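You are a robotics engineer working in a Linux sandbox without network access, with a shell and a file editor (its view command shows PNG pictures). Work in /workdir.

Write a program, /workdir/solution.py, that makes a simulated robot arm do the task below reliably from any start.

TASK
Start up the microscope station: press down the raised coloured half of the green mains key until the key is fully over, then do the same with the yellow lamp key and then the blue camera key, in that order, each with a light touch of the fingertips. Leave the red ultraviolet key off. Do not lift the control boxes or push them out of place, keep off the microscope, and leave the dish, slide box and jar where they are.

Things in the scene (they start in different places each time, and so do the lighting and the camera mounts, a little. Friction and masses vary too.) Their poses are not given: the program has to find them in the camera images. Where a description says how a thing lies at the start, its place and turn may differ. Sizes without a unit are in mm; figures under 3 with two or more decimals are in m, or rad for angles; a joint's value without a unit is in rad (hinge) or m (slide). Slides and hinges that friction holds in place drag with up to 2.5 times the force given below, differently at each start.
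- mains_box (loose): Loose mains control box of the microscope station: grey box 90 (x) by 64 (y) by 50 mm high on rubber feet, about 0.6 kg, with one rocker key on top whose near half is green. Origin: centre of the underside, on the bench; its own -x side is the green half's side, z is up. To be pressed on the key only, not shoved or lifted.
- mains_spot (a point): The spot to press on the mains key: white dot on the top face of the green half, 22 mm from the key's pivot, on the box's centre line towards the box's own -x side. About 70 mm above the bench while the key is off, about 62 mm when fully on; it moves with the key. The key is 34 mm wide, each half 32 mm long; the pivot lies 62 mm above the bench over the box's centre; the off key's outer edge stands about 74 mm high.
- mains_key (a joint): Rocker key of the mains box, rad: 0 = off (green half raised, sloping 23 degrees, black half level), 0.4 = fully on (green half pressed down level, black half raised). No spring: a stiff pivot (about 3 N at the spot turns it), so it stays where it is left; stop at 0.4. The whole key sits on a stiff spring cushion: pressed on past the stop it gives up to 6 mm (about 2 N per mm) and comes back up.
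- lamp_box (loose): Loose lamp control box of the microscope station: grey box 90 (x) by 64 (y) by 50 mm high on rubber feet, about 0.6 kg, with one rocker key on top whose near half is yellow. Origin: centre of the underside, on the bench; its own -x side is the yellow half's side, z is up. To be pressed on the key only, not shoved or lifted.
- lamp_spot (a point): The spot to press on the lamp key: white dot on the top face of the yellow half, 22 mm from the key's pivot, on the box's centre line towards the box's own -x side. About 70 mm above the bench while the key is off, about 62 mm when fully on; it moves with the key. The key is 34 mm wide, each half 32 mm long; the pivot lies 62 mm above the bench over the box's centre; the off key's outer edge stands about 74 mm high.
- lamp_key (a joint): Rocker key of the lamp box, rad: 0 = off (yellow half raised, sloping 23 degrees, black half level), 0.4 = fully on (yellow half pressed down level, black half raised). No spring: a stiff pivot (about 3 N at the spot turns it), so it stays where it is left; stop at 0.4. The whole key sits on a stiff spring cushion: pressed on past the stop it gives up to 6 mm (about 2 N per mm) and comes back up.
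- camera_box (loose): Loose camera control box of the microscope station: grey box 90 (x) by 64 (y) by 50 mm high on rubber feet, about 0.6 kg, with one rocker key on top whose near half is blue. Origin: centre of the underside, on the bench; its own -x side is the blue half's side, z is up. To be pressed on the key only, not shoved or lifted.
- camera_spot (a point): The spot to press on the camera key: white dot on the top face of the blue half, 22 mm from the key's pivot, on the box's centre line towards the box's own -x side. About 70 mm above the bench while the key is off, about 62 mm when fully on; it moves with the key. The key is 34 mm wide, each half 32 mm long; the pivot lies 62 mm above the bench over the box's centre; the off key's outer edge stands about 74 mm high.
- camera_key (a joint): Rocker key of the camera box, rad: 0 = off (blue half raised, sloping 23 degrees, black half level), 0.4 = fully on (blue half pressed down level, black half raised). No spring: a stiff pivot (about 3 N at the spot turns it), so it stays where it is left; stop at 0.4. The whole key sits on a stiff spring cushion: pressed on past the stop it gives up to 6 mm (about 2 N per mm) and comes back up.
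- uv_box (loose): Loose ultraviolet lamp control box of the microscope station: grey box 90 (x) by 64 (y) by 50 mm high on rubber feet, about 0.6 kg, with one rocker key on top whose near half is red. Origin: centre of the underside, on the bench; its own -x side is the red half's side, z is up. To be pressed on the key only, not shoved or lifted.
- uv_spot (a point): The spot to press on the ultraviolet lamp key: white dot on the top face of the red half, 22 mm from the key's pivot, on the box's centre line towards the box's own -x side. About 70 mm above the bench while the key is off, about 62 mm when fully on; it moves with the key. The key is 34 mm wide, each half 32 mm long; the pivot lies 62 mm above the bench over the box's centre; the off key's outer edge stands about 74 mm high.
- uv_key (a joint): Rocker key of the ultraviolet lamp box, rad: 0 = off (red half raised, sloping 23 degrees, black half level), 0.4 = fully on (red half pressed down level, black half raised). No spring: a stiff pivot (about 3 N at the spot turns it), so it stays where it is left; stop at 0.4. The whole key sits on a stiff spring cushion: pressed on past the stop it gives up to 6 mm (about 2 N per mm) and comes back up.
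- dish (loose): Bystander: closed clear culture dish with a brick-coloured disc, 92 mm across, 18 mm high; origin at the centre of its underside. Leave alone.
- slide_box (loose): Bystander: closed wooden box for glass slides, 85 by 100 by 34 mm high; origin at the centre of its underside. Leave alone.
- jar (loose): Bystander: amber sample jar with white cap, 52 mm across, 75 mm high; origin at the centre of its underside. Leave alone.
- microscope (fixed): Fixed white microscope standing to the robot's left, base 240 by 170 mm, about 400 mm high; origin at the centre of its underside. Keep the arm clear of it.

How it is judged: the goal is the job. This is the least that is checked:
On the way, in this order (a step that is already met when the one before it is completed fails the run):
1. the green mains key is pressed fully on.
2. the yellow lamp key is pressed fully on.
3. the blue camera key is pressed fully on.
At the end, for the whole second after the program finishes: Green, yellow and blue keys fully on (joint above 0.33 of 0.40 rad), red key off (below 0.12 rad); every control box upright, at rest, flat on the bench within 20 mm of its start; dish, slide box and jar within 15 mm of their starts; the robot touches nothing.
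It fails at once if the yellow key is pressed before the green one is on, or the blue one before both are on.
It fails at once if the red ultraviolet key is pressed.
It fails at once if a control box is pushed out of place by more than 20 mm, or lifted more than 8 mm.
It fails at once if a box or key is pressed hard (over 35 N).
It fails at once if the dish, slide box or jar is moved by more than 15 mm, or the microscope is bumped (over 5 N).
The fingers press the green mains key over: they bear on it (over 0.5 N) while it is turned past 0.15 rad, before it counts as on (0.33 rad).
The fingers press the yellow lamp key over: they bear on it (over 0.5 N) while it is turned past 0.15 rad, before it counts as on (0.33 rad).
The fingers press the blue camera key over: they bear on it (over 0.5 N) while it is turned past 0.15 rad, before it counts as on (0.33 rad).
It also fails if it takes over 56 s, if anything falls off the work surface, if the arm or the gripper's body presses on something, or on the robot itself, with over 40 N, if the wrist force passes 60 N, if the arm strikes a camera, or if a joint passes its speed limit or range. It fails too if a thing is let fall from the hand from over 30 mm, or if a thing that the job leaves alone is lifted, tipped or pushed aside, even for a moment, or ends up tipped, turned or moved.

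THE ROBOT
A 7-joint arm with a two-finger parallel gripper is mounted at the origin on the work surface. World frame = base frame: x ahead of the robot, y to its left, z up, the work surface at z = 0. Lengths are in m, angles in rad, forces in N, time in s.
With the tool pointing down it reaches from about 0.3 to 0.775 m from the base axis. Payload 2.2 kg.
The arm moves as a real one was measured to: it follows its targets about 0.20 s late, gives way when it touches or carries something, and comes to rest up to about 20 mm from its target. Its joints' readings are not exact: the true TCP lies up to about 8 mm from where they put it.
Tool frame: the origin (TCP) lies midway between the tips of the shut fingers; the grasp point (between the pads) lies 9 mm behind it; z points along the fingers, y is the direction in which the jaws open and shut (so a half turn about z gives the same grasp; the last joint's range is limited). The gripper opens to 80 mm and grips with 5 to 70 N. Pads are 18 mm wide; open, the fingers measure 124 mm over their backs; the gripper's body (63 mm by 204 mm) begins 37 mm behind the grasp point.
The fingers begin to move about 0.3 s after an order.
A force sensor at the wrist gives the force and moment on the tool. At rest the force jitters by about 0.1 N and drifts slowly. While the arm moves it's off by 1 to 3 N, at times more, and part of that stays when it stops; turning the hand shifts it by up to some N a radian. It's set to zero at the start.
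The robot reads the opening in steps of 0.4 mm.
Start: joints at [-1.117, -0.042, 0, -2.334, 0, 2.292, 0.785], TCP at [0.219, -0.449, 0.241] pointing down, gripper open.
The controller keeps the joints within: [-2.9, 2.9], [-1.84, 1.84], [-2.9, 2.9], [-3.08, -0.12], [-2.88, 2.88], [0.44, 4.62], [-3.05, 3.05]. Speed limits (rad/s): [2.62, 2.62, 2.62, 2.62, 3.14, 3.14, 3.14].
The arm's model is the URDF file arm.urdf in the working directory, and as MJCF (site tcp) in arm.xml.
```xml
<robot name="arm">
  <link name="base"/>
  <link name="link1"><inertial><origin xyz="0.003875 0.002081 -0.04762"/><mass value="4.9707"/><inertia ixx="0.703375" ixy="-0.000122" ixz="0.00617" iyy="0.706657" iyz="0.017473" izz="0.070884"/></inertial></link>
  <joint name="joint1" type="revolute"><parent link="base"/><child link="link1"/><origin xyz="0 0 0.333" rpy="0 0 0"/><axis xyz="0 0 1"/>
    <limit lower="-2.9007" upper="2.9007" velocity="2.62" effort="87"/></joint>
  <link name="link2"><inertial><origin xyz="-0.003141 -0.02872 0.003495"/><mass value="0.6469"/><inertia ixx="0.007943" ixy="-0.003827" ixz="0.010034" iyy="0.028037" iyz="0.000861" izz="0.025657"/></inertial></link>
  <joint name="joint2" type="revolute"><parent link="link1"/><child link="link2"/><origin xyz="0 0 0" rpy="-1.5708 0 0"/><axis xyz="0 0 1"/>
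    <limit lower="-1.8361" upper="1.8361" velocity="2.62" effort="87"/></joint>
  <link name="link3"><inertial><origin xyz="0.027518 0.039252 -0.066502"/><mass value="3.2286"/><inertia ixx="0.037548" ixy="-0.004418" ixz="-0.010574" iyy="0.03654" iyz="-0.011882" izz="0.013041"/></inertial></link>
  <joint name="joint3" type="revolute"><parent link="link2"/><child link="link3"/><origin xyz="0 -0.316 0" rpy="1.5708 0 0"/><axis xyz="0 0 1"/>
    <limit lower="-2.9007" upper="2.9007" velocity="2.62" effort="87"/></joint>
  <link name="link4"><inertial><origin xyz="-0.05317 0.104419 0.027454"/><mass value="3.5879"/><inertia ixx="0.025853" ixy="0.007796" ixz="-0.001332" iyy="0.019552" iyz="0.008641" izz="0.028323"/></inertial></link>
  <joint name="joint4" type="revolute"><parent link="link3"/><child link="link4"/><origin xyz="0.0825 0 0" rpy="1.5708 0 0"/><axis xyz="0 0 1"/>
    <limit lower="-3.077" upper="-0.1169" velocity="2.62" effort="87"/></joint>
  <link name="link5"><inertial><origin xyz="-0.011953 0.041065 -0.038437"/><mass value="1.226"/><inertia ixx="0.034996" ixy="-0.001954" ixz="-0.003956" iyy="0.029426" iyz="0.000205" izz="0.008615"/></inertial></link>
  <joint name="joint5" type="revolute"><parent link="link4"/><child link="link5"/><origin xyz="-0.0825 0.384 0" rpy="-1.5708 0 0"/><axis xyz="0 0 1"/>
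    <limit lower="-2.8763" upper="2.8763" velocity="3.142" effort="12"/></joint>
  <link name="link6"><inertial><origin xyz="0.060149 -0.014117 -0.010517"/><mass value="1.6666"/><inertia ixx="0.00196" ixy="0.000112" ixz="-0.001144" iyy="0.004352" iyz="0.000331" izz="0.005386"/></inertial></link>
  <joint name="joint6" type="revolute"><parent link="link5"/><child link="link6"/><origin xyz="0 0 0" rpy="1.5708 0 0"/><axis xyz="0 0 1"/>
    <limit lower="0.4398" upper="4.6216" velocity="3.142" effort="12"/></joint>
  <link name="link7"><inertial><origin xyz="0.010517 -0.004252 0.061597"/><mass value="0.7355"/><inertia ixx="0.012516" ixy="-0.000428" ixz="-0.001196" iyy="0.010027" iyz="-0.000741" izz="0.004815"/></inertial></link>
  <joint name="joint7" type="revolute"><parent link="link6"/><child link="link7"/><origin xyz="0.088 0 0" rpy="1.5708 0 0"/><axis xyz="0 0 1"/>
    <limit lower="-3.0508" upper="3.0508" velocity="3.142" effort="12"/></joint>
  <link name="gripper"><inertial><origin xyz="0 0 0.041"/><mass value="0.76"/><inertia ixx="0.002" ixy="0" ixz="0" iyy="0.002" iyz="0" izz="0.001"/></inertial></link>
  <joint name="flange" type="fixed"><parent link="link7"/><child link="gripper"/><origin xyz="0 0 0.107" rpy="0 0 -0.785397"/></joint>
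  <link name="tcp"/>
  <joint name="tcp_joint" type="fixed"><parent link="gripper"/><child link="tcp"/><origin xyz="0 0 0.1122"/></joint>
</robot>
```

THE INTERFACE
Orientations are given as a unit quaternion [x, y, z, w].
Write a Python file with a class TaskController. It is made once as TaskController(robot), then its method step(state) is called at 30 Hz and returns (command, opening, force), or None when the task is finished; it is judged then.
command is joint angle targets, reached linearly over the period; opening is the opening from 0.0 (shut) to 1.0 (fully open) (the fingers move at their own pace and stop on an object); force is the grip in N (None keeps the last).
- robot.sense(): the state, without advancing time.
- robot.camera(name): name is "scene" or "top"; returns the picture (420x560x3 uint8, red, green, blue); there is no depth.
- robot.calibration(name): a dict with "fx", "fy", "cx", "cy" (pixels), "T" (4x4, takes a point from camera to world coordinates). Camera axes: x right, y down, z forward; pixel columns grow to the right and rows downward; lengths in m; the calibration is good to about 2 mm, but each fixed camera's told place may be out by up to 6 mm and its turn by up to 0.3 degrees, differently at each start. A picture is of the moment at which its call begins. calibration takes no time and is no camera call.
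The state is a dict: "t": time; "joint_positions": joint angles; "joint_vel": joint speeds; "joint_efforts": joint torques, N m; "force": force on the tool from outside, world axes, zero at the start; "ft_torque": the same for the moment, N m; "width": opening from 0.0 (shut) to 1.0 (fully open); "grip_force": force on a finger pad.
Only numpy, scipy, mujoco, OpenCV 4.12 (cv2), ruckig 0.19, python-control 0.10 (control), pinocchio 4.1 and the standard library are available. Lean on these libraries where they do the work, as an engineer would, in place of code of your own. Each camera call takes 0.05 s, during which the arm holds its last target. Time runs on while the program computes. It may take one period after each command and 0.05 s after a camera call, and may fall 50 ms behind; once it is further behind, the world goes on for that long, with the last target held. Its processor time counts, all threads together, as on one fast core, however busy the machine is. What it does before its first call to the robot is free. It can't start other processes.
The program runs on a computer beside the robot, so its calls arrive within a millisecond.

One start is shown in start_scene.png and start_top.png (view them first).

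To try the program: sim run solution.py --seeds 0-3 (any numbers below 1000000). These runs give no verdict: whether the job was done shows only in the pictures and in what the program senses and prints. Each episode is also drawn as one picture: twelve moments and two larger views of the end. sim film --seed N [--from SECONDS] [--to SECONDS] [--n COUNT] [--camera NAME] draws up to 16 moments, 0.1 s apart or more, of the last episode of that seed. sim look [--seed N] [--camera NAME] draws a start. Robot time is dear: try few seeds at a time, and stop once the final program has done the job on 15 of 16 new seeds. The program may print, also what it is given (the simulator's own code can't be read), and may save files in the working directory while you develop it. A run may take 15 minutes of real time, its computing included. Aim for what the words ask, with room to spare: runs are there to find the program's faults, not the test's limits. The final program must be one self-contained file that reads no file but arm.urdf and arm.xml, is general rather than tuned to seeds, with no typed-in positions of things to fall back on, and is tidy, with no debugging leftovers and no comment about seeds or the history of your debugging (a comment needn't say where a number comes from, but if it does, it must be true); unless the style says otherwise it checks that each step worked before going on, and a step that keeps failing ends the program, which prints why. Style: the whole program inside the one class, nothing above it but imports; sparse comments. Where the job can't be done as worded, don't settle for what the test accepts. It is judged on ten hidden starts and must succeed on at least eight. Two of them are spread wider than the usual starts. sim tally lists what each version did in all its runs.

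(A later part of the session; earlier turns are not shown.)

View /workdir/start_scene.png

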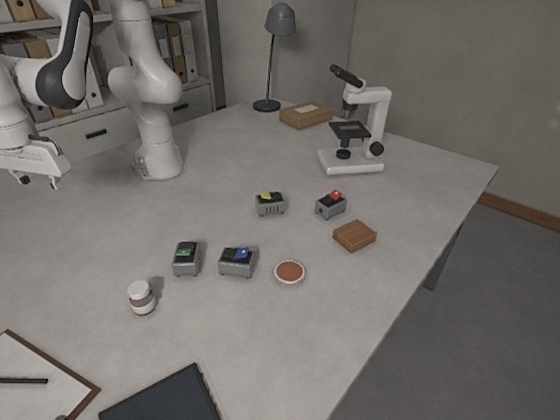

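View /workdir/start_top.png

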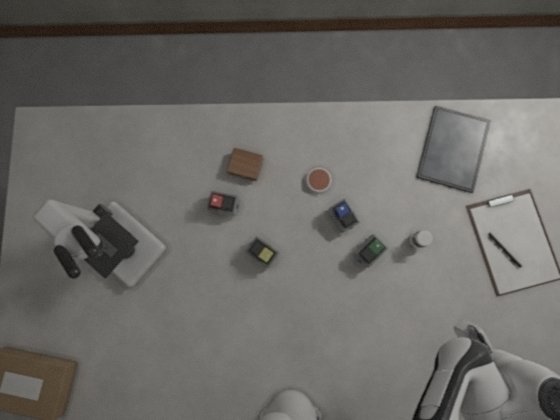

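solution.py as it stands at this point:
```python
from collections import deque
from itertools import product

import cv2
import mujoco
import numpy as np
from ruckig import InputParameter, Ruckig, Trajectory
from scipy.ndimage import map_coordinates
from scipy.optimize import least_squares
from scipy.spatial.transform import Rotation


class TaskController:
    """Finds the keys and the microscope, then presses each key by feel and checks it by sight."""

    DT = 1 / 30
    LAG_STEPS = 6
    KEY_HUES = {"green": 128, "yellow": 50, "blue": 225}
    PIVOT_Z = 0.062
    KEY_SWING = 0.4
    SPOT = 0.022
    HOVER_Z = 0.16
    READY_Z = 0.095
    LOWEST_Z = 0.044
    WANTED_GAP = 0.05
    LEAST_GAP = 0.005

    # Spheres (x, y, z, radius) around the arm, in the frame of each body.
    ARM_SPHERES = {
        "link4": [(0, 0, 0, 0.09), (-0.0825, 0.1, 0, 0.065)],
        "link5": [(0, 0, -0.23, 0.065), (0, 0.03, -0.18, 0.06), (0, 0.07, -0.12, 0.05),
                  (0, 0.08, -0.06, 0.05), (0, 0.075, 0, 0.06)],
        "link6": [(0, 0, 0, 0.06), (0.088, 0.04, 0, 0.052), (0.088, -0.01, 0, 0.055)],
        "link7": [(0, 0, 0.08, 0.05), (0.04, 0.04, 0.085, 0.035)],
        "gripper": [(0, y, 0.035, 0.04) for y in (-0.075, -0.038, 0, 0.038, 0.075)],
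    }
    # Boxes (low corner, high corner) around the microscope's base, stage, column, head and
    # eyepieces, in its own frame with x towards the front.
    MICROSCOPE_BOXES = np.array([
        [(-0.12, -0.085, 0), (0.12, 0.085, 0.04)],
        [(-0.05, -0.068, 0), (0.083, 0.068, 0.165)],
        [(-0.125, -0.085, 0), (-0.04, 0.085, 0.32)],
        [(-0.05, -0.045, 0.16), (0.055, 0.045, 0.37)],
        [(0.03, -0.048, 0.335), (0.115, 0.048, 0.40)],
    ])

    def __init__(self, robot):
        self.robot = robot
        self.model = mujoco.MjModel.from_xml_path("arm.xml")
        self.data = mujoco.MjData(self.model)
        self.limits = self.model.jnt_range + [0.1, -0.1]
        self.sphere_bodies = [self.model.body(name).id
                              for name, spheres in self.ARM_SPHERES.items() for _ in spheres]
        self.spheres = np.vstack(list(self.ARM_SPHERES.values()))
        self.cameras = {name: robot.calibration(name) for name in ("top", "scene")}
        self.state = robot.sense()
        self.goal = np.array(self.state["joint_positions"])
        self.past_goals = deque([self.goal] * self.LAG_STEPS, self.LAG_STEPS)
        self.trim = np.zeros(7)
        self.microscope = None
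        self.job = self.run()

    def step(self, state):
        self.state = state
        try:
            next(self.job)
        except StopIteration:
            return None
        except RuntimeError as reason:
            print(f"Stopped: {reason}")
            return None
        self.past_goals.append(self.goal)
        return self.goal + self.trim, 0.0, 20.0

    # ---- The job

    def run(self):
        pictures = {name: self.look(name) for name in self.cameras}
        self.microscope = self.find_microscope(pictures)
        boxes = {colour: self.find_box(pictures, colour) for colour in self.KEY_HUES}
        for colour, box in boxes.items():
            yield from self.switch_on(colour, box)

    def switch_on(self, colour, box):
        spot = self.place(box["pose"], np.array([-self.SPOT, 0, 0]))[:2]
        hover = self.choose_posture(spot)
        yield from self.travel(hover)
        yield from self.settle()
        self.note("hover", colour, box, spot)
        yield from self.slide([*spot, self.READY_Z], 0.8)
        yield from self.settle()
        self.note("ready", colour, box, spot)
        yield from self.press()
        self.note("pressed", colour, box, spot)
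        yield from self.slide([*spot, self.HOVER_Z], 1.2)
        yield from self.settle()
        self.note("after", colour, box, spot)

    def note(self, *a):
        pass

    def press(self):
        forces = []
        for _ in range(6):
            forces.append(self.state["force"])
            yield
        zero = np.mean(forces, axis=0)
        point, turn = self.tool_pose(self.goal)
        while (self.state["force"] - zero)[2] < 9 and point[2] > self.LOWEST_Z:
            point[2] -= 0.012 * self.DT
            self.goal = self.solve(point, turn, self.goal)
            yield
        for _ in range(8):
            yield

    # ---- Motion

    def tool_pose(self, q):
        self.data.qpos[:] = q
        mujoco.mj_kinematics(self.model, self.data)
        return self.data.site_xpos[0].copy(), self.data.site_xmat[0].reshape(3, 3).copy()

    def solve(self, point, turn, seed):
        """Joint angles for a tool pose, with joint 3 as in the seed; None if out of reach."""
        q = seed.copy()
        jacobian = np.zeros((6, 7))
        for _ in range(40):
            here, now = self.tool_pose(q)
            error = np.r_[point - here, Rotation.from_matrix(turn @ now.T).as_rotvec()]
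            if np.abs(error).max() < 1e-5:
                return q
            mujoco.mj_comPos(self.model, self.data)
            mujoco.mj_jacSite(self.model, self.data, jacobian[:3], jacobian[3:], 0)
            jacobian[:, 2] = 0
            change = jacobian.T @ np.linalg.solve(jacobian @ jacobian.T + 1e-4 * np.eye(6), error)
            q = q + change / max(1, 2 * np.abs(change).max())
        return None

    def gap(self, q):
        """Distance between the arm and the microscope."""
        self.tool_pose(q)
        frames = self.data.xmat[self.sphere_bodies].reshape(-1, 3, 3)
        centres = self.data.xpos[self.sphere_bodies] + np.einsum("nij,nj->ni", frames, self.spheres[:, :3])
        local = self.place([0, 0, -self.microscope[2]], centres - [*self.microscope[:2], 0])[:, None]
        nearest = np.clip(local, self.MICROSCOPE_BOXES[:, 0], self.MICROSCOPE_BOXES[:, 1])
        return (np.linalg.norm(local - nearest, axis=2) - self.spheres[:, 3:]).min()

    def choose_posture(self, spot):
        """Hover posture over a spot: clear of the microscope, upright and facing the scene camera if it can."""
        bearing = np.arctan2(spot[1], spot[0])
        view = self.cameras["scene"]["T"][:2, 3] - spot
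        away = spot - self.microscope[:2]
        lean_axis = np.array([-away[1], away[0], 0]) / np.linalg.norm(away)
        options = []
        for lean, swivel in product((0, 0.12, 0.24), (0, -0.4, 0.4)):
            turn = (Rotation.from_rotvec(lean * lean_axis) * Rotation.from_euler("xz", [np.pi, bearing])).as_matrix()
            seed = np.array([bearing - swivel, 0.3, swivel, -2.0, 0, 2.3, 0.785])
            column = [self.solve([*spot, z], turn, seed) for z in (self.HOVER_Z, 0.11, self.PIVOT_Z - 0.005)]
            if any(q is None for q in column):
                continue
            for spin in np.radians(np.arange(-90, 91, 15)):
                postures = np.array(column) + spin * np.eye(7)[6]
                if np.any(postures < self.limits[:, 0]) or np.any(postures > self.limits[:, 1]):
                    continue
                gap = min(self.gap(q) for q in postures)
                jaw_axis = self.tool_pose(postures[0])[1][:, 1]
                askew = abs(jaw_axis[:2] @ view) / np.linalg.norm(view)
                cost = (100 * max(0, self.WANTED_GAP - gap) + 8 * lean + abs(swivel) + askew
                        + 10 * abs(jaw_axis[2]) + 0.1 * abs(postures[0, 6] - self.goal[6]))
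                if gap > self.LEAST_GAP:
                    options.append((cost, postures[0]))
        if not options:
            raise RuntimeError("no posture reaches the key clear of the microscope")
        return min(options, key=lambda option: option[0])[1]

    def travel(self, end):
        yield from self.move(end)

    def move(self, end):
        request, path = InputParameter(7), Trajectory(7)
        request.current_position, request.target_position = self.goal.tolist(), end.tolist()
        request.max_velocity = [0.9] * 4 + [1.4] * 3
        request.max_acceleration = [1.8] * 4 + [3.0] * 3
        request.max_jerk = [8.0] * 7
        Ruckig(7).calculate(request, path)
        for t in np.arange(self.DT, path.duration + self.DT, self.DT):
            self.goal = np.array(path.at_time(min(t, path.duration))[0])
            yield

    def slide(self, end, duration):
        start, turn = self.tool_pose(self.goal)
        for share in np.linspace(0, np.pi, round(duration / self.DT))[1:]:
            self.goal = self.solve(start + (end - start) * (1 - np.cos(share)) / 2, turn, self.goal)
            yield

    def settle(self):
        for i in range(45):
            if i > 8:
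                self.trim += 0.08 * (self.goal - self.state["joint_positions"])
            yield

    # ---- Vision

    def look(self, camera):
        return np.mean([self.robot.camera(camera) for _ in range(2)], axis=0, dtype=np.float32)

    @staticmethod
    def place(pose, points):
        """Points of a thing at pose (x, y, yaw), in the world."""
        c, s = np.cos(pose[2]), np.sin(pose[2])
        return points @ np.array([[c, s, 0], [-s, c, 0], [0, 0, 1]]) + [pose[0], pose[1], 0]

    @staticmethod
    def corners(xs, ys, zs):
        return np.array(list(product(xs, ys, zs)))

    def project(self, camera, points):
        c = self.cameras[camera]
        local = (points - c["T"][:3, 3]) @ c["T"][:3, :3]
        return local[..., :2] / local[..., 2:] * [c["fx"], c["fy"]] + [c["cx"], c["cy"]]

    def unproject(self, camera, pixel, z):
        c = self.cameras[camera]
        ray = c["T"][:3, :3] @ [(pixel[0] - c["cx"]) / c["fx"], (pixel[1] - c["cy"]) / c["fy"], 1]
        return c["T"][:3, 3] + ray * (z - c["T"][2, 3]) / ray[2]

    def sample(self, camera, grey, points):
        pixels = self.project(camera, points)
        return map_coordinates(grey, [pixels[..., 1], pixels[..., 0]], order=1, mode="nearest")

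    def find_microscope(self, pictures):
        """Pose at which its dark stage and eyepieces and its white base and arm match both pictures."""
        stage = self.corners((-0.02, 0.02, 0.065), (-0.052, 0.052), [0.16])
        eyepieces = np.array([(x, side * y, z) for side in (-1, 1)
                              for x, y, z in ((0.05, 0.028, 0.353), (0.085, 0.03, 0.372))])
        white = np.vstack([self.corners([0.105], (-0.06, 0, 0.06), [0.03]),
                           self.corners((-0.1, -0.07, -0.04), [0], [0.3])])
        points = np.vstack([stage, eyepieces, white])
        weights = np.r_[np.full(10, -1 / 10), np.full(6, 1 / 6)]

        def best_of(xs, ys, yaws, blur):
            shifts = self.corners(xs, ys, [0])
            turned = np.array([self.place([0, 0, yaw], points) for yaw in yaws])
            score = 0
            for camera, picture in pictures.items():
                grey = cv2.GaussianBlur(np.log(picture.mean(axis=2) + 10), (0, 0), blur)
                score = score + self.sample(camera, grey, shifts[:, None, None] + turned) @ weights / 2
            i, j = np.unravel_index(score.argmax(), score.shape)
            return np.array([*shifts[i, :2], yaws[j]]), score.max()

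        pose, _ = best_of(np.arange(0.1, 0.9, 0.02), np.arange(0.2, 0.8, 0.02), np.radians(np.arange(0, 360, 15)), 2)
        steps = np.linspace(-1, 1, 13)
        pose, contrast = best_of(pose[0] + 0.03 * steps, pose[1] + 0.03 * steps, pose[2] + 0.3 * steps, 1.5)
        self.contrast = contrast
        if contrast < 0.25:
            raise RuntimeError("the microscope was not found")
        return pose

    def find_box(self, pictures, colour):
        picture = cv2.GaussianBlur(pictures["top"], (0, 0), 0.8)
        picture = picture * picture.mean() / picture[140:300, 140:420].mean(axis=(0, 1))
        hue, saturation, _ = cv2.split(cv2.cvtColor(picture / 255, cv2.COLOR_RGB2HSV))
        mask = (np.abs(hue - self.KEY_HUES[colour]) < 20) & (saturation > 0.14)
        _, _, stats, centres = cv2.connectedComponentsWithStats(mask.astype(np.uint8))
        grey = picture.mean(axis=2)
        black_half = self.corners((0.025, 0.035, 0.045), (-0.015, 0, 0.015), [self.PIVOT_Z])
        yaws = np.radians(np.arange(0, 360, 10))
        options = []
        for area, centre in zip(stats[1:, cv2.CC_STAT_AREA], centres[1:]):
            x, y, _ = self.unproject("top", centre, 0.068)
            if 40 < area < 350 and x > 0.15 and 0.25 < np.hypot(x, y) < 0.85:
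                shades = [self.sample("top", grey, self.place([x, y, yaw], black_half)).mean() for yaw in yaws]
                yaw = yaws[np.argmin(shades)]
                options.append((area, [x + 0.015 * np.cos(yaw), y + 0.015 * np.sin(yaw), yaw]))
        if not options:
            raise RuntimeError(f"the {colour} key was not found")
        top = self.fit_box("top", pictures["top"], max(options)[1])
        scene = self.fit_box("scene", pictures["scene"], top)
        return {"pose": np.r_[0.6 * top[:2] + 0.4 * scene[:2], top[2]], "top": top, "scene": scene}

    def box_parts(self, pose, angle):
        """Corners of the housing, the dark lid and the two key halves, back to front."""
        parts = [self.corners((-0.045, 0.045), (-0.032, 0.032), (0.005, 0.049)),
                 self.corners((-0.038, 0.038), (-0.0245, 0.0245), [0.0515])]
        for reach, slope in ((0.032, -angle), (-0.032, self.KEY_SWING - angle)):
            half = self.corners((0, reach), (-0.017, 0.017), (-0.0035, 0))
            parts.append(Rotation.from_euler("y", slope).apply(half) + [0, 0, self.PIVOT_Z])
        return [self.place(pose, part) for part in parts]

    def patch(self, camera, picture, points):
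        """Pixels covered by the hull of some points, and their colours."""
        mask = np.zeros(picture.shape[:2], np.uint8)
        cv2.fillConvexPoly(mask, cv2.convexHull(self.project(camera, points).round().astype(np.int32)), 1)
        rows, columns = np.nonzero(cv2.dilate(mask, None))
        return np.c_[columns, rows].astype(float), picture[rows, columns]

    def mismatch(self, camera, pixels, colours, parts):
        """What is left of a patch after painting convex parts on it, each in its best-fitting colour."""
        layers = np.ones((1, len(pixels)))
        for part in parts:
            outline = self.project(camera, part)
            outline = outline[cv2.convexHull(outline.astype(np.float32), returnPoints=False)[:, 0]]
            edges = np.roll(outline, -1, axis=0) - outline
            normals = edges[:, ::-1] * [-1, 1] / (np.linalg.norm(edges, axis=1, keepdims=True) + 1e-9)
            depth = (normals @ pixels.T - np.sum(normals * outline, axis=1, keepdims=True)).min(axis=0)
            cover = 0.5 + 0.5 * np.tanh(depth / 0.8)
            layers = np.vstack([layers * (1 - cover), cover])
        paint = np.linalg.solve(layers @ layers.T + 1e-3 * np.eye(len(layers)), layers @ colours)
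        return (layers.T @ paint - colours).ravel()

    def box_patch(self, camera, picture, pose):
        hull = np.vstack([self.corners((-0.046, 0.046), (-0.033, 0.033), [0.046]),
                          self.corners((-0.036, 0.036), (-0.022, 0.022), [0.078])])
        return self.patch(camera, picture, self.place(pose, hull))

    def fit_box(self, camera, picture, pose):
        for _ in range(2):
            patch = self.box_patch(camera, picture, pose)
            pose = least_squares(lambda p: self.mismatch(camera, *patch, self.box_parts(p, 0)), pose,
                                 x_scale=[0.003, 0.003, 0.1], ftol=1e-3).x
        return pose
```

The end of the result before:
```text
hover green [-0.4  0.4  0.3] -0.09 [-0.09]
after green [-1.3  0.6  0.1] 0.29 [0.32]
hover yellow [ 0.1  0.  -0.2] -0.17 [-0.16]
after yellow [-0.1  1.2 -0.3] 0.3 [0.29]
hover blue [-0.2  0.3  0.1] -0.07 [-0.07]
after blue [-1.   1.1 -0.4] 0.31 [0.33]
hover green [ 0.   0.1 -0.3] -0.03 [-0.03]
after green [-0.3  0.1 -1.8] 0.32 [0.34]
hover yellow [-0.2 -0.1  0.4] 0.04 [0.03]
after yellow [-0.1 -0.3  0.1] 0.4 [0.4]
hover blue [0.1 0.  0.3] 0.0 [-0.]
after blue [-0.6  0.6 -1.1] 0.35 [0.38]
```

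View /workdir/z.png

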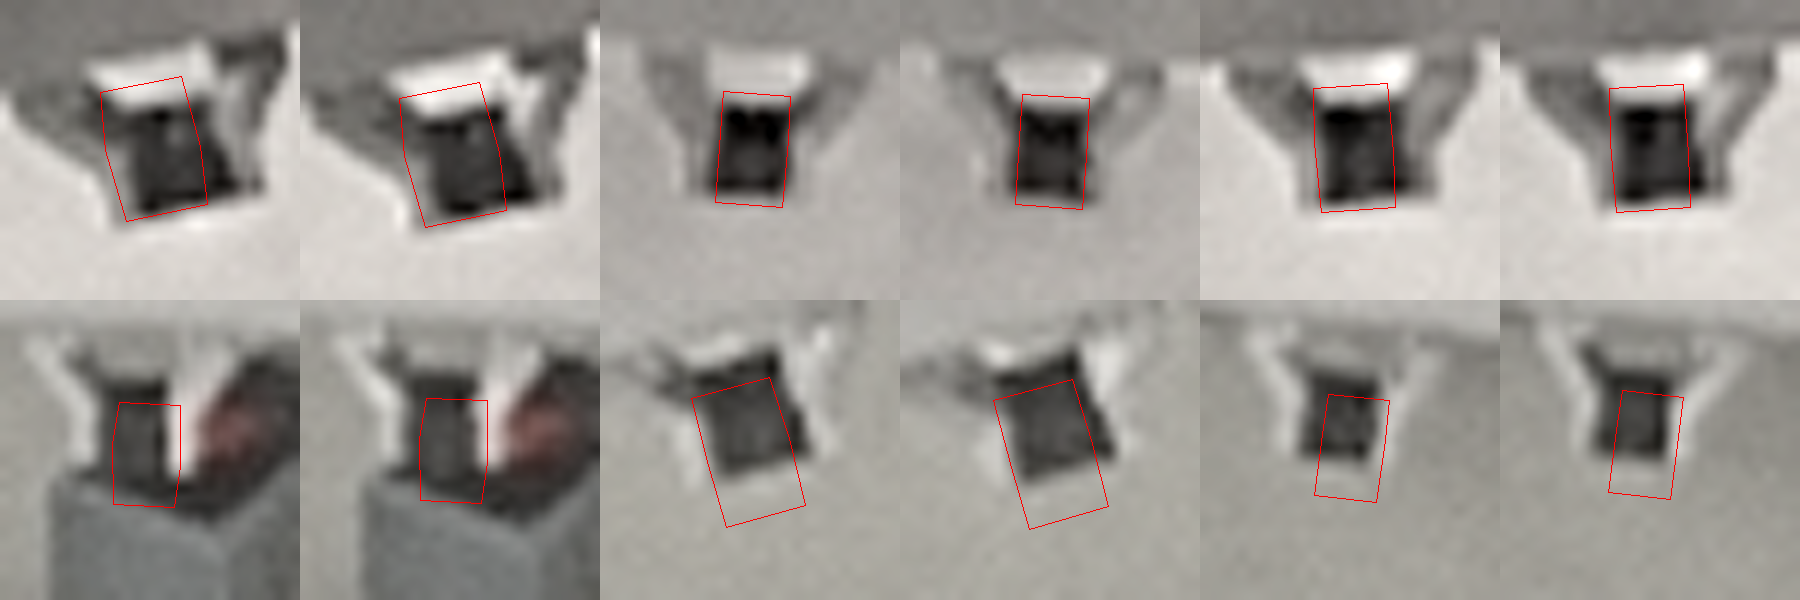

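```bash
cd /workdir; cat > fit2.py <<'E'
import pickle,glob,cv2,numpy as np
from solution import TaskController as TC
from scipy.optimize import least_squares
from scipy.spatial.transform import Rotation
exec(open('fing.py').read().split('rows=[]')[0])
S=[];Fg=[]
for f in sorted(glob.glob('data/r_*')):
    cams,log,notes=pickle.load(open(f,'rb'));c=TC(Fake(cams,log[0][0]))
    bg=[n for n in notes if n[0]=='look' and n[1]=='scene'][0][3].astype(np.float32).mean(2)
    for n in notes:
        if n[0] in('hover','after'):
            pic=n[3]['scene'].astype(np.float32);box=n[1][1]
            S.append([c,c.box_patch('scene',pic,box['scene']),box['scene'],.4*(n[0]=='after')])
            Fg.append((c,pic,bg,*c.tool_pose(n[2]['joint_positions'])))
for f in sorted(glob.glob('data/g*')):
    d=pickle.load(open(f,'rb'));c=TC(Fake({n:d[n+'_cal'] for n in('top','scene')},d['st']));p={n:np.mean(d[n],0).astype(np.float32) for n in c.cameras}
    for k in c.KEY_HUES:
        b=c.find_box(p,k);S.append([c,c.box_patch('scene',p['scene'],b['scene']),b['scene'],0])
def parts(c,pose,a,g):
    P=[c.corners((-g[7],g[7]),(-g[8],g[8]),(.005,g[9])),c.corners((-g[0],g[0]),(-g[1],g[1]),[g[2]])]
    for sl,h in((-a,c.corners((0,g[5]),(-.017,.017),(g[3],g[4]))),(.4-a,c.corners((0,-g[5]),(-.017,.017),(g[3],g[4]))),(.4-a,c.corners((-.022-g[6],-.022+g[6]),(-g[6],g[6]),[g[4]]))):
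        P.append(Rotation.from_euler('y',sl).apply(h)+[0,0,.062])
    return [c.place(pose,p) for p in P]
g=np.array([.038,.0245,.0515,-.0035,0.0001,.032,.003,.045,.032,.049])
def angs(g): print(np.round([least_squares(lambda p:s[0].mismatch('scene',*s[1],parts(s[0],p[:3],p[3],g)),np.r_[s[2],.2],x_scale=[.003,.003,.1,.1],ftol=1e-3).x[3]-s[3] for s in S],2))
angs(g)
for it in range(6):
    for s in S: s[2]=least_squares(lambda p:s[0].mismatch('scene',*s[1],parts(s[0],p,s[3],g)),s[2],x_scale=[.003,.003,.1],ftol=1e-3).x
    g=least_squares(lambda g:np.concatenate([s[0].mismatch('scene',*s[1],parts(s[0],s[2],s[3],g)) for s in S]),g,x_scale=.001,ftol=1e-3).x
print(g.round(4));angs(g)
E
OMP_NUM_THREADS=1 python fit2.py
```

```text
[-0.08 -0.1  -0.16 -0.1  -0.07 -0.09 -0.03 -0.07  0.04  0.    0.01 -0.05
 -0.08 -0.19 -0.07 -0.04 -0.04 -0.   -0.03 -0.17  0.01 -0.03  0.04  0.
 -0.04 -0.14 -0.04 -0.06 -0.05  0.05  0.02  0.07 -0.01 -0.01 -0.   -0.  ]
[ 0.0382  0.0246  0.0521 -0.0033  0.0011  0.0305  0.0032  0.0436  0.0311
  0.0466]
[-0.04 -0.05 -0.1  -0.11 -0.03 -0.03 -0.   -0.02  0.07  0.03  0.04 -0.01
 -0.04 -0.09 -0.03 -0.01 -0.03 -0.03  0.01 -0.23 -0.01  0.    0.08  0.03
 -0.02 -0.08 -0.01 -0.04 -0.07  0.08  0.05  0.05 -0.01 -0.02  0.02  0.06]
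```

```bash
cd /workdir; cat > fit3.py <<'E'
exec(open('fit2.py').read().split("for f in sorted(glob.glob('data/g*'))")[0])
def fparts(c,p,R,sh,g):
    pad=c.corners((-g[0],g[0]),(-g[1],g[1]),(-g[2],0))
    fl=np.vstack([c.corners((-.009,.009),(g[1],g[3]),[0]),c.corners((-.009,.009),(g[1],g[4]),[-.018])])
    s=np.sign((c.cameras['scene']['T'][:3,3]-p)@R[:,1])
    return [q@R.T+p+[*sh,0] for q in(fl*[1,-s,1],pad,fl*[1,s,1])]
def pat(c,pic,bg,p,R,sh,m):
    px,col=c.patch('scene',pic,c.corners((-.009,.009),(-m,m),(-.019,.004))@R.T+p+[*sh,0]);return px,col,bg[px[:,1].astype(int),px[:,0].astype(int)]/100
g=np.array([.0085,.0075,.0165,.012,.015]);Z=[]
for c,pic,bg,p,R in Fg:
    best=[]
    grey=np.log(pic.mean(2)+10)
    sh=c.corners(np.arange(-.021,.022,.002),np.arange(-.021,.022,.002),[0])
    fx=.0085*np.sign((c.cameras['scene']['T'][:3,3]-p)@R[:,0])
    pts=np.vstack([c.corners([fx],(-.004,0,.004),(-.003,-.01,-.017)),c.corners([fx],(-.0105,.0105),(-.003,-.008,-.013))])@R.T+p
    v=c.sample('scene',grey,sh[:,None]+pts);sc=v[:,9:].mean(1)-v[:,:9].mean(1);s0=sh[sc.argmax(),:2]
    Z.append([c,pat(c,pic,bg,p,R,s0,.012),p,R,s0,s0,sc.max()])
for it in range(5):
    for z in Z: z[4]=least_squares(lambda s:mism(z[0],z[1][0],z[1][1],fparts(z[0],z[2],z[3],s,g),z[1][2]),z[4],x_scale=.003).x
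    if it in(0,4):
        for z in Z:print((z[5]*1e3).round(1),(z[4]*1e3).round(1),z[6].round(2))
    def gg(x): return np.r_[g[0],x]
    g=gg(least_squares(lambda x:np.concatenate([mism(z[0],z[1][0],z[1][1],fparts(z[0],z[2],z[3],z[4],gg(x)),z[1][2]) for z in Z]),g[1:],x_scale=.001).x);print(g.round(4))
E
OMP_NUM_THREADS=1 python fit3.py
```

```text
[-5.  7.] [6.  2.5] 0.79
[3. 3.] [4.8 3.1] 0.82
[-3.  5.] [-1.7 -0.1] 1.32
[-3.  5.] [-0.5 -0.6] 1.12
[-5.  7.] [1.7 1.8] 1.05
[-5.  7.] [1.8 1.9] 1.09
[-17.  17.] [-10.6  11.4] 0.97
[-17.  17.] [-11.2  13.3] 0.87
[-15.  11.] [-8.3  8.2] 0.83
[-19.  13.] [-8.2  7.7] 0.86
[-11.  15.] [-10.6  12. ] 0.92
[-13.  17.] [-9.4 12.8] 0.93
[0.0085 0.0086 0.0146 0.0108 0.0159]
[0.0085 0.009  0.0138 0.0119 0.0164]
[0.0085 0.009  0.0133 0.0123 0.0167]
[0.0085 0.0091 0.013  0.0125 0.0168]
[-5.  7.] [2.7 3.6] 0.79
[3. 3.] [2.9 3.8] 0.82
[-3.  5.] [-2.4  2.5] 1.32
[-3.  5.] [-2.2  1.8] 1.12
[-5.  7.] [0.3 3.3] 1.05
[-5.  7.] [0.1 3.2] 1.09
[-17.  17.] [-12.2  11.6] 0.97
[-17.  17.] [-13.2  13.4] 0.87
[-15.  11.] [-10.6   7.9] 0.83
[-19.  13.] [-10.6   7.9] 0.86
[-11.  15.] [-11.8  13.4] 0.92
[-13.  17.] [-11.8  13.8] 0.93
[0.0085 0.0091 0.0129 0.0125 0.0168]
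```

```bash
cd /workdir; cp solution.py v1.py; cat > solution.py <<'E'
from itertools import product

import cv2
import mujoco
import numpy as np
from ruckig import InputParameter, Ruckig, Trajectory
from scipy.ndimage import map_coordinates
from scipy.optimize import least_squares
from scipy.spatial.transform import Rotation


class TaskController:
    """Finds the keys and the microscope, then presses each key by feel and checks it by sight."""

    DT = 1 / 30
    KEY_HUES = {"green": 128, "yellow": 50, "blue": 225}  # in the order of pressing
    PIVOT_Z = 0.062
    KEY_SWING = 0.4
    SPOT_RADIUS = 0.022
    HOVER_Z = 0.16
    SLOW_Z = 0.092
    MISSED_Z = 0.05
    PRESS_SPEED = 0.014
    ATTEMPTS = 3
    WANTED_GAP = 0.05
    LEAST_GAP = 0.01

    # Spheres (x, y, z, radius) around the arm, in the frame of each body.
    ARM_SPHERES = {
        "link4": [(0, 0, 0, 0.09), (-0.0825, 0.1, 0, 0.065)],
        "link5": [(0, 0, -0.23, 0.065), (0, 0.03, -0.18, 0.06), (0, 0.07, -0.12, 0.05),
                  (0, 0.08, -0.06, 0.05), (0, 0.075, 0, 0.06)],
        "link6": [(0, 0, 0, 0.06), (0.088, 0.04, 0, 0.052), (0.088, -0.01, 0, 0.055)],
        "link7": [(0, 0, 0.08, 0.05), (0.04, 0.04, 0.085, 0.035)],
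        "gripper": [(0, y, 0.035, 0.04) for y in (-0.075, -0.038, 0, 0.038, 0.075)],
    }
    # Boxes (low corner, high corner) around the microscope's base, stage, column, head and
    # eyepieces, in its own frame with x towards the front.
    MICROSCOPE_BOXES = np.array([
        [(-0.12, -0.085, 0), (0.12, 0.085, 0.04)],
        [(-0.05, -0.068, 0), (0.083, 0.068, 0.165)],
        [(-0.125, -0.085, 0), (-0.04, 0.085, 0.32)],
        [(-0.05, -0.045, 0.16), (0.055, 0.045, 0.37)],
        [(0.03, -0.048, 0.335), (0.115, 0.048, 0.40)],
    ])

    def __init__(self, robot):
        self.robot = robot
        self.model = mujoco.MjModel.from_xml_path("arm.xml")
        self.data = mujoco.MjData(self.model)
        self.limits = self.model.jnt_range + [0.1, -0.1]
        self.sphere_bodies = [self.model.body(name).id
                              for name, spheres in self.ARM_SPHERES.items() for _ in spheres]
        self.spheres = np.vstack(list(self.ARM_SPHERES.values()))
        self.cameras = {name: robot.calibration(name) for name in ("top", "scene")}
        self.state = robot.sense()
        self.goal = np.array(self.state["joint_positions"])
        self.microscope = None
        self.backdrop = None
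        self.tip_shift = None
        self.job = self.run()

    def step(self, state):
        self.state = state
        try:
            next(self.job)
        except StopIteration:
            return None
        except RuntimeError as reason:
            print(f"Stopped: {reason}.")
            return None
        return self.goal, 0.0, 20.0

    # ---- The job: generators that set self.goal and yield once a period

    def run(self):
        pictures = {name: self.look(name) for name in self.cameras}
        self.backdrop = pictures["scene"].mean(axis=2) / 100
        self.microscope = self.find_microscope(pictures)
        boxes = {colour: self.find_box(pictures, colour) for colour in self.KEY_HUES}
        for colour, box in boxes.items():
            yield from self.switch_on(colour, box)
        print("The green, yellow and blue keys are on.")

    def switch_on(self, colour, box):
        yield from self.travel(self.choose_posture(self.aim(box, self.SPOT_RADIUS)))
        yield from self.come_to_rest()
        picture = self.look("scene")
        off_angle = self.key_angle(picture, box)
        self.sight_fingertips(picture)
        for attempt in range(self.ATTEMPTS):
            # A key that stuck is tried further from its pivot and a little harder.
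            spot = self.aim(box, self.SPOT_RADIUS + 0.005 * attempt)
            felt_key = yield from self.press(spot, force_limit=12 + 2 * attempt)
            yield from self.rise()
            yield from self.come_to_rest()
            swing = self.key_angle(self.look("scene"), box) - off_angle
            if felt_key and swing > 0.7 * self.KEY_SWING:
                return
            print(f"The {colour} key is not on yet: it has turned by {swing:.2f} rad.")
        raise RuntimeError(f"the {colour} key did not go over in {self.ATTEMPTS} presses")

    def aim(self, box, radius):
        """Where to send the TCP, blending the two cameras' views of the spot."""
        top, scene = (self.place(box[name], np.array([-radius, 0, 0]))[:2] for name in ("top", "scene"))
        along = self.scene_direction(top)
        across = np.array([-along[1], along[0]])
        if self.tip_shift is None:
            difference, trust_across, trust_along = scene - top, 0.5, 0.3
        else:
            difference, trust_across, trust_along = scene - self.tip_shift - top, 0.9, 0.7
        return top + trust_across * (difference @ across) * across + trust_along * (difference @ along) * along

    def press(self, spot, force_limit):
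        """Lowers the fingertips on a spot until the key's stop is felt; False if they found no key."""
        point, turn = self.tool_pose(self.goal)
        speed, forces = 0.0, []
        touch_z = None
        while self.tip()[2] > self.MISSED_Z and point[2] > self.MISSED_Z - 0.045:
            tip = self.tip()
            if tip[2] > self.SLOW_Z or len(forces) < 5:
                forces.append(self.state["force"])
                zero = np.median(forces[-12:], axis=0)
            load = self.state["force"][2] - zero[2]
            if load > force_limit:
                break
            if touch_z is None or load < 1:
                touch_z = tip[2] if load > 1.5 and tip[2] < self.SLOW_Z else None
                point[:2] += 1.6 * self.DT * (spot - tip[:2])
            elif touch_z - tip[2] > 0.005:
                # The key is turning at a steady load, so a clear rise above that is its stop.
                force_limit = min(force_limit, max(load + 4, 7))
            speed = np.clip(1.6 * (tip[2] - self.SLOW_Z), self.PRESS_SPEED, min(0.07, speed + 0.01))
            point[2] -= speed * self.DT
            self.reach(point, turn)
            yield
        felt_key = self.tip()[2] > self.MISSED_Z and touch_z is not None
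        yield from self.release(zero)
        return felt_key

    def release(self, zero):
        """Takes the load off slowly, giving way sideways so as not to drag the box."""
        point, turn = self.tool_pose(self.goal)
        for _ in range(60):
            force = self.state["force"] - zero
            if force[2] < 1:
                return
            point += self.DT * np.array([*(0.004 * force[:2]), 0.025])
            self.reach(point, turn)
            yield

    # ---- Motion

    def tool_pose(self, q):
        self.data.qpos[:] = q
        mujoco.mj_kinematics(self.model, self.data)
        return self.data.site_xpos[0].copy(), self.data.site_xmat[0].reshape(3, 3).copy()

    def tip(self):
        return self.tool_pose(self.state["joint_positions"])[0]

    def solve(self, point, turn, guess):
        """Joint angles for a tool pose, with joint 3 as in the guess; None if out of reach."""
        q = guess.copy()
        jacobian = np.zeros((6, 7))
        for _ in range(40):
            here, now = self.tool_pose(q)
            error = np.r_[point - here, Rotation.from_matrix(turn @ now.T).as_rotvec()]
            if np.abs(error).max() < 1e-5:
                return q
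            mujoco.mj_comPos(self.model, self.data)
            mujoco.mj_jacSite(self.model, self.data, jacobian[:3], jacobian[3:], 0)
            jacobian[:, 2] = 0
            change = jacobian.T @ np.linalg.solve(jacobian @ jacobian.T + 1e-4 * np.eye(6), error)
            q = q + change / max(1, 2 * np.abs(change).max())
        return None

    def reach(self, point, turn):
        q = self.solve(point, turn, self.goal)
        if q is None:
            raise RuntimeError("the key is out of reach")
        self.goal = q

    def gap(self, q):
        """Distance between the arm and the microscope."""
        self.tool_pose(q)
        frames = self.data.xmat[self.sphere_bodies].reshape(-1, 3, 3)
        centres = self.data.xpos[self.sphere_bodies] + np.einsum("nij,nj->ni", frames, self.spheres[:, :3])
        local = self.place([0, 0, -self.microscope[2]], centres - [*self.microscope[:2], 0])[:, None]
        nearest = np.clip(local, self.MICROSCOPE_BOXES[:, 0], self.MICROSCOPE_BOXES[:, 1])
        return (np.linalg.norm(local - nearest, axis=2) - self.spheres[:, 3:]).min()

    def choose_posture(self, spot):
        """Hover posture clear of the microscope; if it can be, upright and facing the scene camera."""
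        bearing = np.arctan2(spot[1], spot[0])
        down = Rotation.from_euler("xz", [np.pi, bearing])
        away = spot - self.microscope[:2]
        lean_axis = np.array([-away[1], away[0], 0]) / np.linalg.norm(away)
        options = []
        for lean, swivel in product((0, 0.12, 0.24), (0, -0.4, 0.4)):
            turn = (Rotation.from_rotvec(lean * lean_axis) * down).as_matrix()
            guess = np.array([bearing - swivel, 0.3, swivel, -2.0, 0, 2.3, np.pi / 4])
            column = [self.solve([*spot, z], turn, guess) for z in np.linspace(self.HOVER_Z, self.MISSED_Z, 3)]
            if any(q is None for q in column):
                continue
            for spin in np.radians(np.arange(-90, 91, 15)):
                postures = np.array(column) + spin * np.eye(7)[6]
                gap = min(self.gap(q) for q in postures)
                if gap < self.LEAST_GAP or np.any(postures != np.clip(postures, *self.limits.T)):
                    continue
                jaw_axis = self.tool_pose(postures[0])[1][:, 1]
                askew = abs(jaw_axis[:2] @ self.scene_direction(spot))
                cost = (100 * max(0, self.WANTED_GAP - gap) + 8 * lean + abs(swivel) + askew
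                        + 10 * abs(jaw_axis[2]) + 0.1 * abs(postures[0, 6] - self.goal[6]))
                options.append((cost, postures[0]))
        if not options:
            raise RuntimeError("no posture reaches the key clear of the microscope")
        return min(options, key=lambda option: option[0])[1]

    def plan(self, waypoints):
        """Joint targets, one a period, that stop at each waypoint."""
        request, leg, targets = InputParameter(7), Trajectory(7), []
        request.max_velocity = [0.9] * 4 + [1.4] * 3
        request.max_acceleration = [1.8] * 4 + [3.0] * 3
        request.max_jerk = [8.0] * 7
        for start, end in zip(waypoints, waypoints[1:]):
            request.current_position, request.target_position = start.tolist(), end.tolist()
            Ruckig(7).calculate(request, leg)
            times = np.linspace(0, leg.duration, int(leg.duration / self.DT) + 2)
            targets += [np.array(leg.at_time(t)[0]) for t in times[1:]]
        return targets

    def travel(self, end):
        """Moves at hover height, turning the base away from the microscope first if that is needed."""
        needed = min(self.WANTED_GAP, self.gap(self.goal), self.gap(end)) - 0.008
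        routes = [[self.goal, end]]
        for angle in (0.2, 0.4, 0.8):
            aside = -np.sign(self.microscope[1]) * angle * np.eye(7)[0]
            routes += [[self.goal, end + aside, end], [self.goal, self.goal + aside, end],
                       [self.goal, self.goal + aside, end + aside, end]]
        for route in routes:
            targets = self.plan(route)
            if all(self.gap(q) > needed and self.tool_pose(q)[0][2] > self.HOVER_Z - 0.04 for q in targets):
                break
        else:
            raise RuntimeError("no way to the key is clear of the microscope")
        for self.goal in targets:
            if np.linalg.norm(self.state["force"]) > 20:
                raise RuntimeError("the hand met something on its way")
            yield

    def rise(self):
        point, turn = self.tool_pose(self.goal)
        low = point[2]
        for phase in np.linspace(0, np.pi, 30)[1:]:
            point[2] = low + (self.HOVER_Z - low) * (1 - np.cos(phase)) / 2
            self.reach(point, turn)
            yield

    def come_to_rest(self):
        for count in range(45):
            if count > 10 and np.abs(self.state["joint_vel"]).max() < 0.015:
                return
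            yield

    # ---- Vision

    def look(self, camera):
        return np.mean([self.robot.camera(camera) for _ in range(2)], axis=0, dtype=np.float32)

    @staticmethod
    def place(pose, points):
        """World positions of the points of a thing at pose (x, y, yaw)."""
        c, s = np.cos(pose[2]), np.sin(pose[2])
        return points @ np.array([[c, s, 0], [-s, c, 0], [0, 0, 1]]) + [pose[0], pose[1], 0]

    @staticmethod
    def grid(xs, ys, zs):
        return np.stack(np.meshgrid(xs, ys, zs, indexing="ij"), axis=-1).reshape(-1, 3)

    def scene_direction(self, spot):
        offset = self.cameras["scene"]["T"][:2, 3] - spot
        return offset / np.linalg.norm(offset)

    def project(self, camera, points):
        c = self.cameras[camera]
        local = (points - c["T"][:3, 3]) @ c["T"][:3, :3]
        return local[..., :2] / local[..., 2:] * [c["fx"], c["fy"]] + [c["cx"], c["cy"]]

    def sample(self, camera, image, points):
        pixels = self.project(camera, points)
        return map_coordinates(image, [pixels[..., 1], pixels[..., 0]], order=1, mode="nearest")

    def contrast(self, camera, picture, white, dark, blur):
        """How much brighter, as a log ratio, each set of white points is than its dark points."""
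        shade = cv2.GaussianBlur(np.log(picture.mean(axis=2) + 10), (0, 0), blur)
        return self.sample(camera, shade, white).mean(axis=-1) - self.sample(camera, shade, dark).mean(axis=-1)

    def find_microscope(self, pictures):
        """The pose at which its dark stage and eyepieces and its white base and arm match both pictures."""
        dark = np.vstack([self.grid((-0.02, 0.02, 0.065), (-0.052, 0.052), [0.16]),
                          self.grid([0.05], (-0.028, 0.028), [0.353]), self.grid([0.085], (-0.03, 0.03), [0.372])])
        white = np.vstack([self.grid([0.105], (-0.06, 0, 0.06), [0.03]), self.grid((-0.1, -0.07, -0.04), [0], [0.3])])

        def search(xs, ys, yaws, blur):
            places = self.grid(xs, ys, [0])
            points = [places[:, None, None] + [self.place([0, 0, yaw], part) for yaw in yaws]
                      for part in (white, dark)]
            scores = np.mean([self.contrast(name, pictures[name], *points, blur) for name in pictures], axis=0)
            i, j = np.unravel_index(scores.argmax(), scores.shape)
            return np.array([*places[i, :2], yaws[j]]), scores.max()

        pose, _ = search(np.arange(0.1, 0.9, 0.02), np.arange(0.2, 0.85, 0.02), np.radians(np.arange(0, 360, 15)), 2)
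        steps = np.linspace(-1, 1, 13)
        pose, score = search(pose[0] + 0.03 * steps, pose[1] + 0.03 * steps, pose[2] + 0.3 * steps, 1.5)
        if score < 0.4:
            raise RuntimeError("the microscope was not found")
        return pose

    def colour_blobs(self, picture, hue):
        """Response to key-sized patches of one hue."""
        bench = np.median(picture[140:300:4, 140:420:4], axis=(0, 1))
        balanced = cv2.GaussianBlur(picture / bench, (0, 0), 0.8)
        hues, saturation, value = cv2.split(cv2.cvtColor(balanced, cv2.COLOR_RGB2HSV))
        strength = saturation * value * np.exp(-((hues - hue) / 16) ** 2)
        return cv2.GaussianBlur(strength, (0, 0), 3) - cv2.GaussianBlur(strength, (0, 0), 8)

    def find_box(self, pictures, colour):
        """The box's pose as each camera sees it."""
        places = self.grid(np.arange(0.15, 0.85, 0.003), np.arange(-0.6, 0.6, 0.003), [0.068])
        top, scene = (self.colour_blobs(pictures[name], self.KEY_HUES[colour]) for name in ("top", "scene"))
        scene = cv2.dilate(scene, np.ones((15, 15)))
        scores = self.sample("top", top, places) * np.sqrt(self.sample("scene", scene, places).clip(1e-3))
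        x, y, _ = places[scores.argmax()]
        black_half = self.grid((0.025, 0.035, 0.045), (-0.015, 0, 0.015), [self.PIVOT_Z])
        grey = pictures["top"].mean(axis=2)
        yaw = min(np.radians(np.arange(0, 360, 10)),
                  key=lambda yaw: self.sample("top", grey, self.place([x, y, yaw], black_half)).mean())
        pose, box = np.array([x + 0.015 * np.cos(yaw), y + 0.015 * np.sin(yaw), yaw]), {}
        for camera in ("top", "scene"):
            for _ in range(3):
                patch = self.box_patch(camera, pictures[camera], pose)
                pose = least_squares(lambda p: self.mismatch(camera, self.box_parts(p, 0), *patch), pose,
                                     x_scale=[0.003, 0.003, 0.1], ftol=1e-3).x
            box[camera] = pose
        disagreement = box["scene"] - box["top"]
        if scores.max() < 0.003 or np.linalg.norm(disagreement[:2]) > 0.04 or abs(disagreement[2]) > 0.4:
            raise RuntimeError(f"the {colour} key was not found")
        return box

    def key_angle(self, picture, box):
        patch = self.box_patch("scene", picture, box["scene"])
        return least_squares(lambda p: self.mismatch("scene", self.box_parts(p[:3], p[3]), *patch),
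                             [*box["scene"], self.KEY_SWING / 2], x_scale=[0.003, 0.003, 0.1, 0.1], ftol=1e-3).x[3]

    def sight_fingertips(self, picture):
        """If the black pads are in view, notes how far from the joint readings the scene camera sees them."""
        point, turn = self.tool_pose(self.state["joint_positions"])
        facing, askew = self.scene_direction(point[:2]) @ turn[:2, :2]
        if abs(askew) > 0.5:
            return

        def at(part):
            return part @ turn.T + point

        face = [0.0085 * np.sign(facing)]
        white = at(self.grid(face, (-0.0105, 0.0105), (-0.003, -0.008, -0.013)))
        dark = at(self.grid(face, (-0.004, 0, 0.004), (-0.003, -0.01, -0.017)))
        steps = np.arange(-0.026, 0.027, 0.002)
        shifts = self.grid(steps, steps, [0])
        scores = self.contrast("scene", picture, shifts[:, None] + white, shifts[:, None] + dark, 0.4)
        rough = shifts[scores.argmax()]

        pads = self.grid((-0.0085, 0.0085), (-0.008, 0.008), (-0.015, 0))
        finger = np.vstack([self.grid((-0.009, 0.009), (0.008, 0.0115), [0]),
                            self.grid((-0.009, 0.009), (0.008, 0.016), [-0.018])])
        side = np.copysign(1, askew)
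        parts = [at(finger * [1, -side, 1]), at(pads), at(finger * [1, side, 1])]
        outline = at(self.grid((-0.009, 0.009), (-0.012, 0.012), (-0.019, 0.004)))
        pixels, colours = self.patch("scene", picture, outline + rough)
        behind = self.backdrop[pixels[:, 1], pixels[:, 0]]
        shift = least_squares(lambda s: self.mismatch("scene", [p + [*s, 0] for p in parts], pixels, colours, behind),
                              rough[:2], x_scale=0.003, ftol=1e-3).x
        if scores.max() > 0.4 and np.linalg.norm(shift - rough[:2]) < 0.015:
            self.tip_shift = shift

    def box_parts(self, pose, angle):
        """Corners of the housing, the dark lid, the key's halves and the dot, back to front."""
        parts = [self.grid((-0.044, 0.044), (-0.031, 0.031), (0.005, 0.048)),
                 self.grid((-0.038, 0.038), (-0.0245, 0.0245), [0.052])]
        half = self.grid((0, 0.031), (-0.017, 0.017), (-0.0033, 0.0007))
        dot = self.grid((-0.003, 0.003), (-0.003, 0.003), [0.0007]) - [self.SPOT_RADIUS, 0, 0]
        slope = self.KEY_SWING - angle
        for part, tilt in ((half, -angle), (half * [-1, 1, 1], slope), (dot, slope)):
            parts.append(Rotation.from_rotvec([0, tilt, 0]).apply(part) + [0, 0, self.PIVOT_Z])
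        return [self.place(pose, part) for part in parts]

    def box_patch(self, camera, picture, pose):
        outline = np.vstack([self.grid((-0.046, 0.046), (-0.033, 0.033), [0.046]),
                             self.grid((-0.036, 0.036), (-0.022, 0.022), [0.078])])
        return self.patch(camera, picture, self.place(pose, outline))

    def patch(self, camera, picture, points):
        """The pixels under the hull of some points, and their colours."""
        mask = np.zeros(picture.shape[:2], np.uint8)
        cv2.fillConvexPoly(mask, cv2.convexHull(self.project(camera, points).round().astype(np.int32)), 1)
        rows, columns = np.nonzero(cv2.dilate(mask, None))
        return np.c_[columns, rows], picture[rows, columns]

    def mismatch(self, camera, parts, pixels, colours, behind=1.0):
        """What is left of a patch after painting convex parts on it, each in its best-fitting colour."""
        layers = np.ones((1, len(pixels))) * behind
        for part in parts:
            outline = self.project(camera, part)
            outline = outline[cv2.convexHull(outline.astype(np.float32), returnPoints=False)[:, 0]]
            edges = np.roll(outline, -1, axis=0) - outline
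            normals = edges[:, ::-1] * [-1, 1] / (np.linalg.norm(edges, axis=1, keepdims=True) + 1e-9)
            depth = (normals @ pixels.T - np.sum(normals * outline, axis=1, keepdims=True)).min(axis=0)
            cover = 0.5 + 0.5 * np.tanh(depth / 0.8)
            layers = np.vstack([layers * (1 - cover), cover])
        paint = np.linalg.solve(layers @ layers.T + 1e-3 * np.eye(len(layers)), layers @ colours)
        return (layers.T @ paint - colours).ravel()
E
cat > off.py <<'E'
import pickle,glob,cv2,numpy as np,time
from solution import TaskController as TC
class Fake:
    def __init__(s,d): s.d=d;s.i=0
    def calibration(s,n): return s.d[n+'_cal']
    def sense(s): return s.d['st']
    def camera(s,n): s.i+=1;return s.d[n][s.i%len(s.d[n])]
def margin(c,p,k):
    places = c.grid(np.arange(0.15, 0.85, 0.003), np.arange(-0.6, 0.6, 0.003), [0.068])
    top, scene = (c.colour_blobs(p[n], c.KEY_HUES[k]) for n in ("top", "scene"))
    s = c.sample("top", top, places) * np.sqrt(c.sample("scene", cv2.dilate(scene, np.ones((15, 15))), places).clip(1e-3))
    return s.max().round(4), s[np.linalg.norm(places-places[s.argmax()],axis=1)>.04].max().round(4)
if __name__=='__main__':
  for f in sorted(glob.glob('data/g*')):
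    c=TC(Fake(pickle.load(open(f,'rb'))));p={n:c.look(n) for n in c.cameras}
    c.microscope=c.find_microscope(p);print(f,c.microscope.round(3))
    for k in c.KEY_HUES:
        t=time.process_time();b=c.find_box(p,k);t1=time.process_time();q=c.choose_posture(c.aim(b,.022));n=len(list(c.travel(q)))
        print('  ',k,b['top'].round(3),((b['scene']-b['top'])*[1e3,1e3,57]).round(1),*margin(c,p,k),c.gap(q).round(3),n,round(t1-t,2),c.key_angle(p['scene'],b).round(2))
  # random layouts: planner only
  rng=np.random.default_rng(0);fails=0;G=[];N=[];q0=c.state['joint_positions']
  for i in range(250):
    c.microscope=np.array([rng.uniform(.4,.62),rng.uniform(.42,.6),rng.uniform(3.4,4.6)]);c.goal=np.array(q0)
    for k in range(3):
        while True:
            r,a=rng.uniform(.4,.75),rng.uniform(-.75,.8) if k==1 else rng.uniform(.2,.8);s=r*np.array([np.cos(a),np.sin(a)])
            l=c.place([0,0,-c.microscope[2]],np.r_[s-c.microscope[:2],0])[:2]
            d=np.linalg.norm(l-np.clip(l,[-.12,-.085],[.12,.085]))
            if d>.05 and s[1]<.38: break
        try: q=c.choose_posture(s);N.append(len(list(c.travel(q))));G.append(c.gap(q))
        except RuntimeError as e: fails+=1;print(e,c.microscope.round(2),s.round(2),d.round(3));break
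  print(fails,np.percentile(G,[0,1,5,50]),np.percentile(N,[50,90,100]))
E
OMP_NUM_THREADS=1 python off.py
```

```text
data/g0_437554.pkl [0.455 0.58  4.127]
   green [ 0.485 -0.307  2.459] [  8.5 -12.7   1. ] 0.0349 0.0 0.564 41 0.09 -0.04
   yellow [0.681 0.005 4.574] [  7.4 -12.4   1.5] 0.0771 0.0003 0.328 49 0.07 -0.12
   blue [ 0.604 -0.147  1.807] [  7.3 -13.5   2.3] 0.0923 0.0007 0.47 39 0.08 -0.04
data/g1_462014.pkl [0.565 0.45  4.039]
   green [ 0.56  -0.137  2.343] [ 2.2  1.2 -0.7] 0.0266 1e-04 0.328 51 0.07 -0.02
   yellow [ 0.617 -0.015  3.79 ] [ 1.2 -0.4  1.3] 0.0612 0.0003 0.197 31 0.07 -0.02
   blue [0.498 0.256 5.734] [ 2.9 -3.8  1.9] 0.077 0.0013 0.051 62 0.07 -0.02
data/g2_448984.pkl [0.49  0.535 3.927]
   green [ 0.557 -0.141  3.681] [-6.   1.3 -0.6] 0.0291 0.0 0.394 52 0.07 0.0
   yellow [0.635 0.17  5.218] [-8.1  2.1 -1.5] 0.0828 0.001 0.138 44 0.08 -0.24
   blue [0.447 0.298 5.833] [-7.1  1.6  0.1] 0.066 0.0008 0.058 82 0.07 -0.01
data/g3_455060.pkl [0.475 0.505 4.189]
   green [0.539 0.034 3.158] [-10.7   2.9   1.5] 0.0231 0.0 0.217 62 0.07 -0.01
   yellow [ 0.557 -0.321  3.776] [-10.6  -0.6   2.8] 0.0872 0.0003 0.491 49 0.08 0.07
   blue [0.679 0.154 2.82 ] [-9.6  4.2  1.9] 0.068 0.0017 0.153 54 0.07 0.02
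data/g4_438610.pkl [0.555 0.485 4.351]
   green [ 0.507 -0.169  0.406] [-1.6  0.7 -0.7] 0.031 1e-04 0.397 48 0.07 -0.03
   yellow [0.697 0.056 4.682] [-1.7  4.8  0.6] 0.0741 0.0006 0.16 48 0.07 -0.11
   blue [0.519 0.217 2.9  ] [-4.2  4.7  0.9] 0.0536 0.0003 0.089 41 0.07 -0.02
data/g5_447508.pkl [0.515 0.485 3.615]
   green [0.544 0.198 0.597] [ 1.3 -5.7  0.1] 0.0233 1e-04 0.105 71 0.08 -0.04
   yellow [0.474 0.024 5.411] [ 0.5 -4.8 -0.8] 0.0531 0.0005 0.232 39 0.07 -0.07
   blue [ 0.654 -0.18   0.98 ] [ 2.2 -5.  -0.5] 0.0821 0.0017 0.425 49 0.08 0.06
data/g6_474674.pkl [0.48  0.58  3.989]
   green [0.594 0.016 1.601] [ 5.3  0.2 -1.4] 0.0224 0.0 0.338 59 0.07 0.04
   yellow [ 0.604 -0.093  0.102] [3.1 0.9 0.5] 0.0871 0.0022 0.409 26 0.07 0.06
   blue [0.434 0.328 0.132] [ 3.9  0.8 -0.5] 0.0497 0.0007 0.084 50 0.07 -0.01
data/g7_434351.pkl [0.49  0.51  3.827]
   green [0.496 0.189 4.436] [1.8 4.8 1.3] 0.0306 0.0 0.097 73 0.07 -0.01
   yellow [ 0.576 -0.11   2.568] [0.4 2.7 1.3] 0.0636 0.0003 0.37 44 0.07 0.01
   blue [ 0.613 -0.308  1.853] [-0.7  1.7 -0.2] 0.0781 0.0012 0.486 39 0.07 0.04
no posture reaches the key clear of the microscope [0.49 0.51 4.57] [0.62 0.34] 0.067
no posture reaches the key clear of the microscope [0.43 0.44 4.03] [0.52 0.29] 0.08
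no posture reaches the key clear of the microscope [0.46 0.43 4.1 ] [0.53 0.25] 0.07
no posture reaches the key clear of the microscope [0.47 0.42 4.52] [0.58 0.26] 0.052
no posture reaches the key clear of the microscope [0.49 0.51 4.56] [0.62 0.34] 0.074
no posture reaches the key clear of the microscope [0.52 0.45 3.75] [0.62 0.34] 0.063
no posture reaches the key clear of the microscope [0.58 0.47 3.98] [0.66 0.33] 0.07
7 [0.01007175 0.01541277 0.04110465 0.13374351] [ 59.  80. 135.]
```

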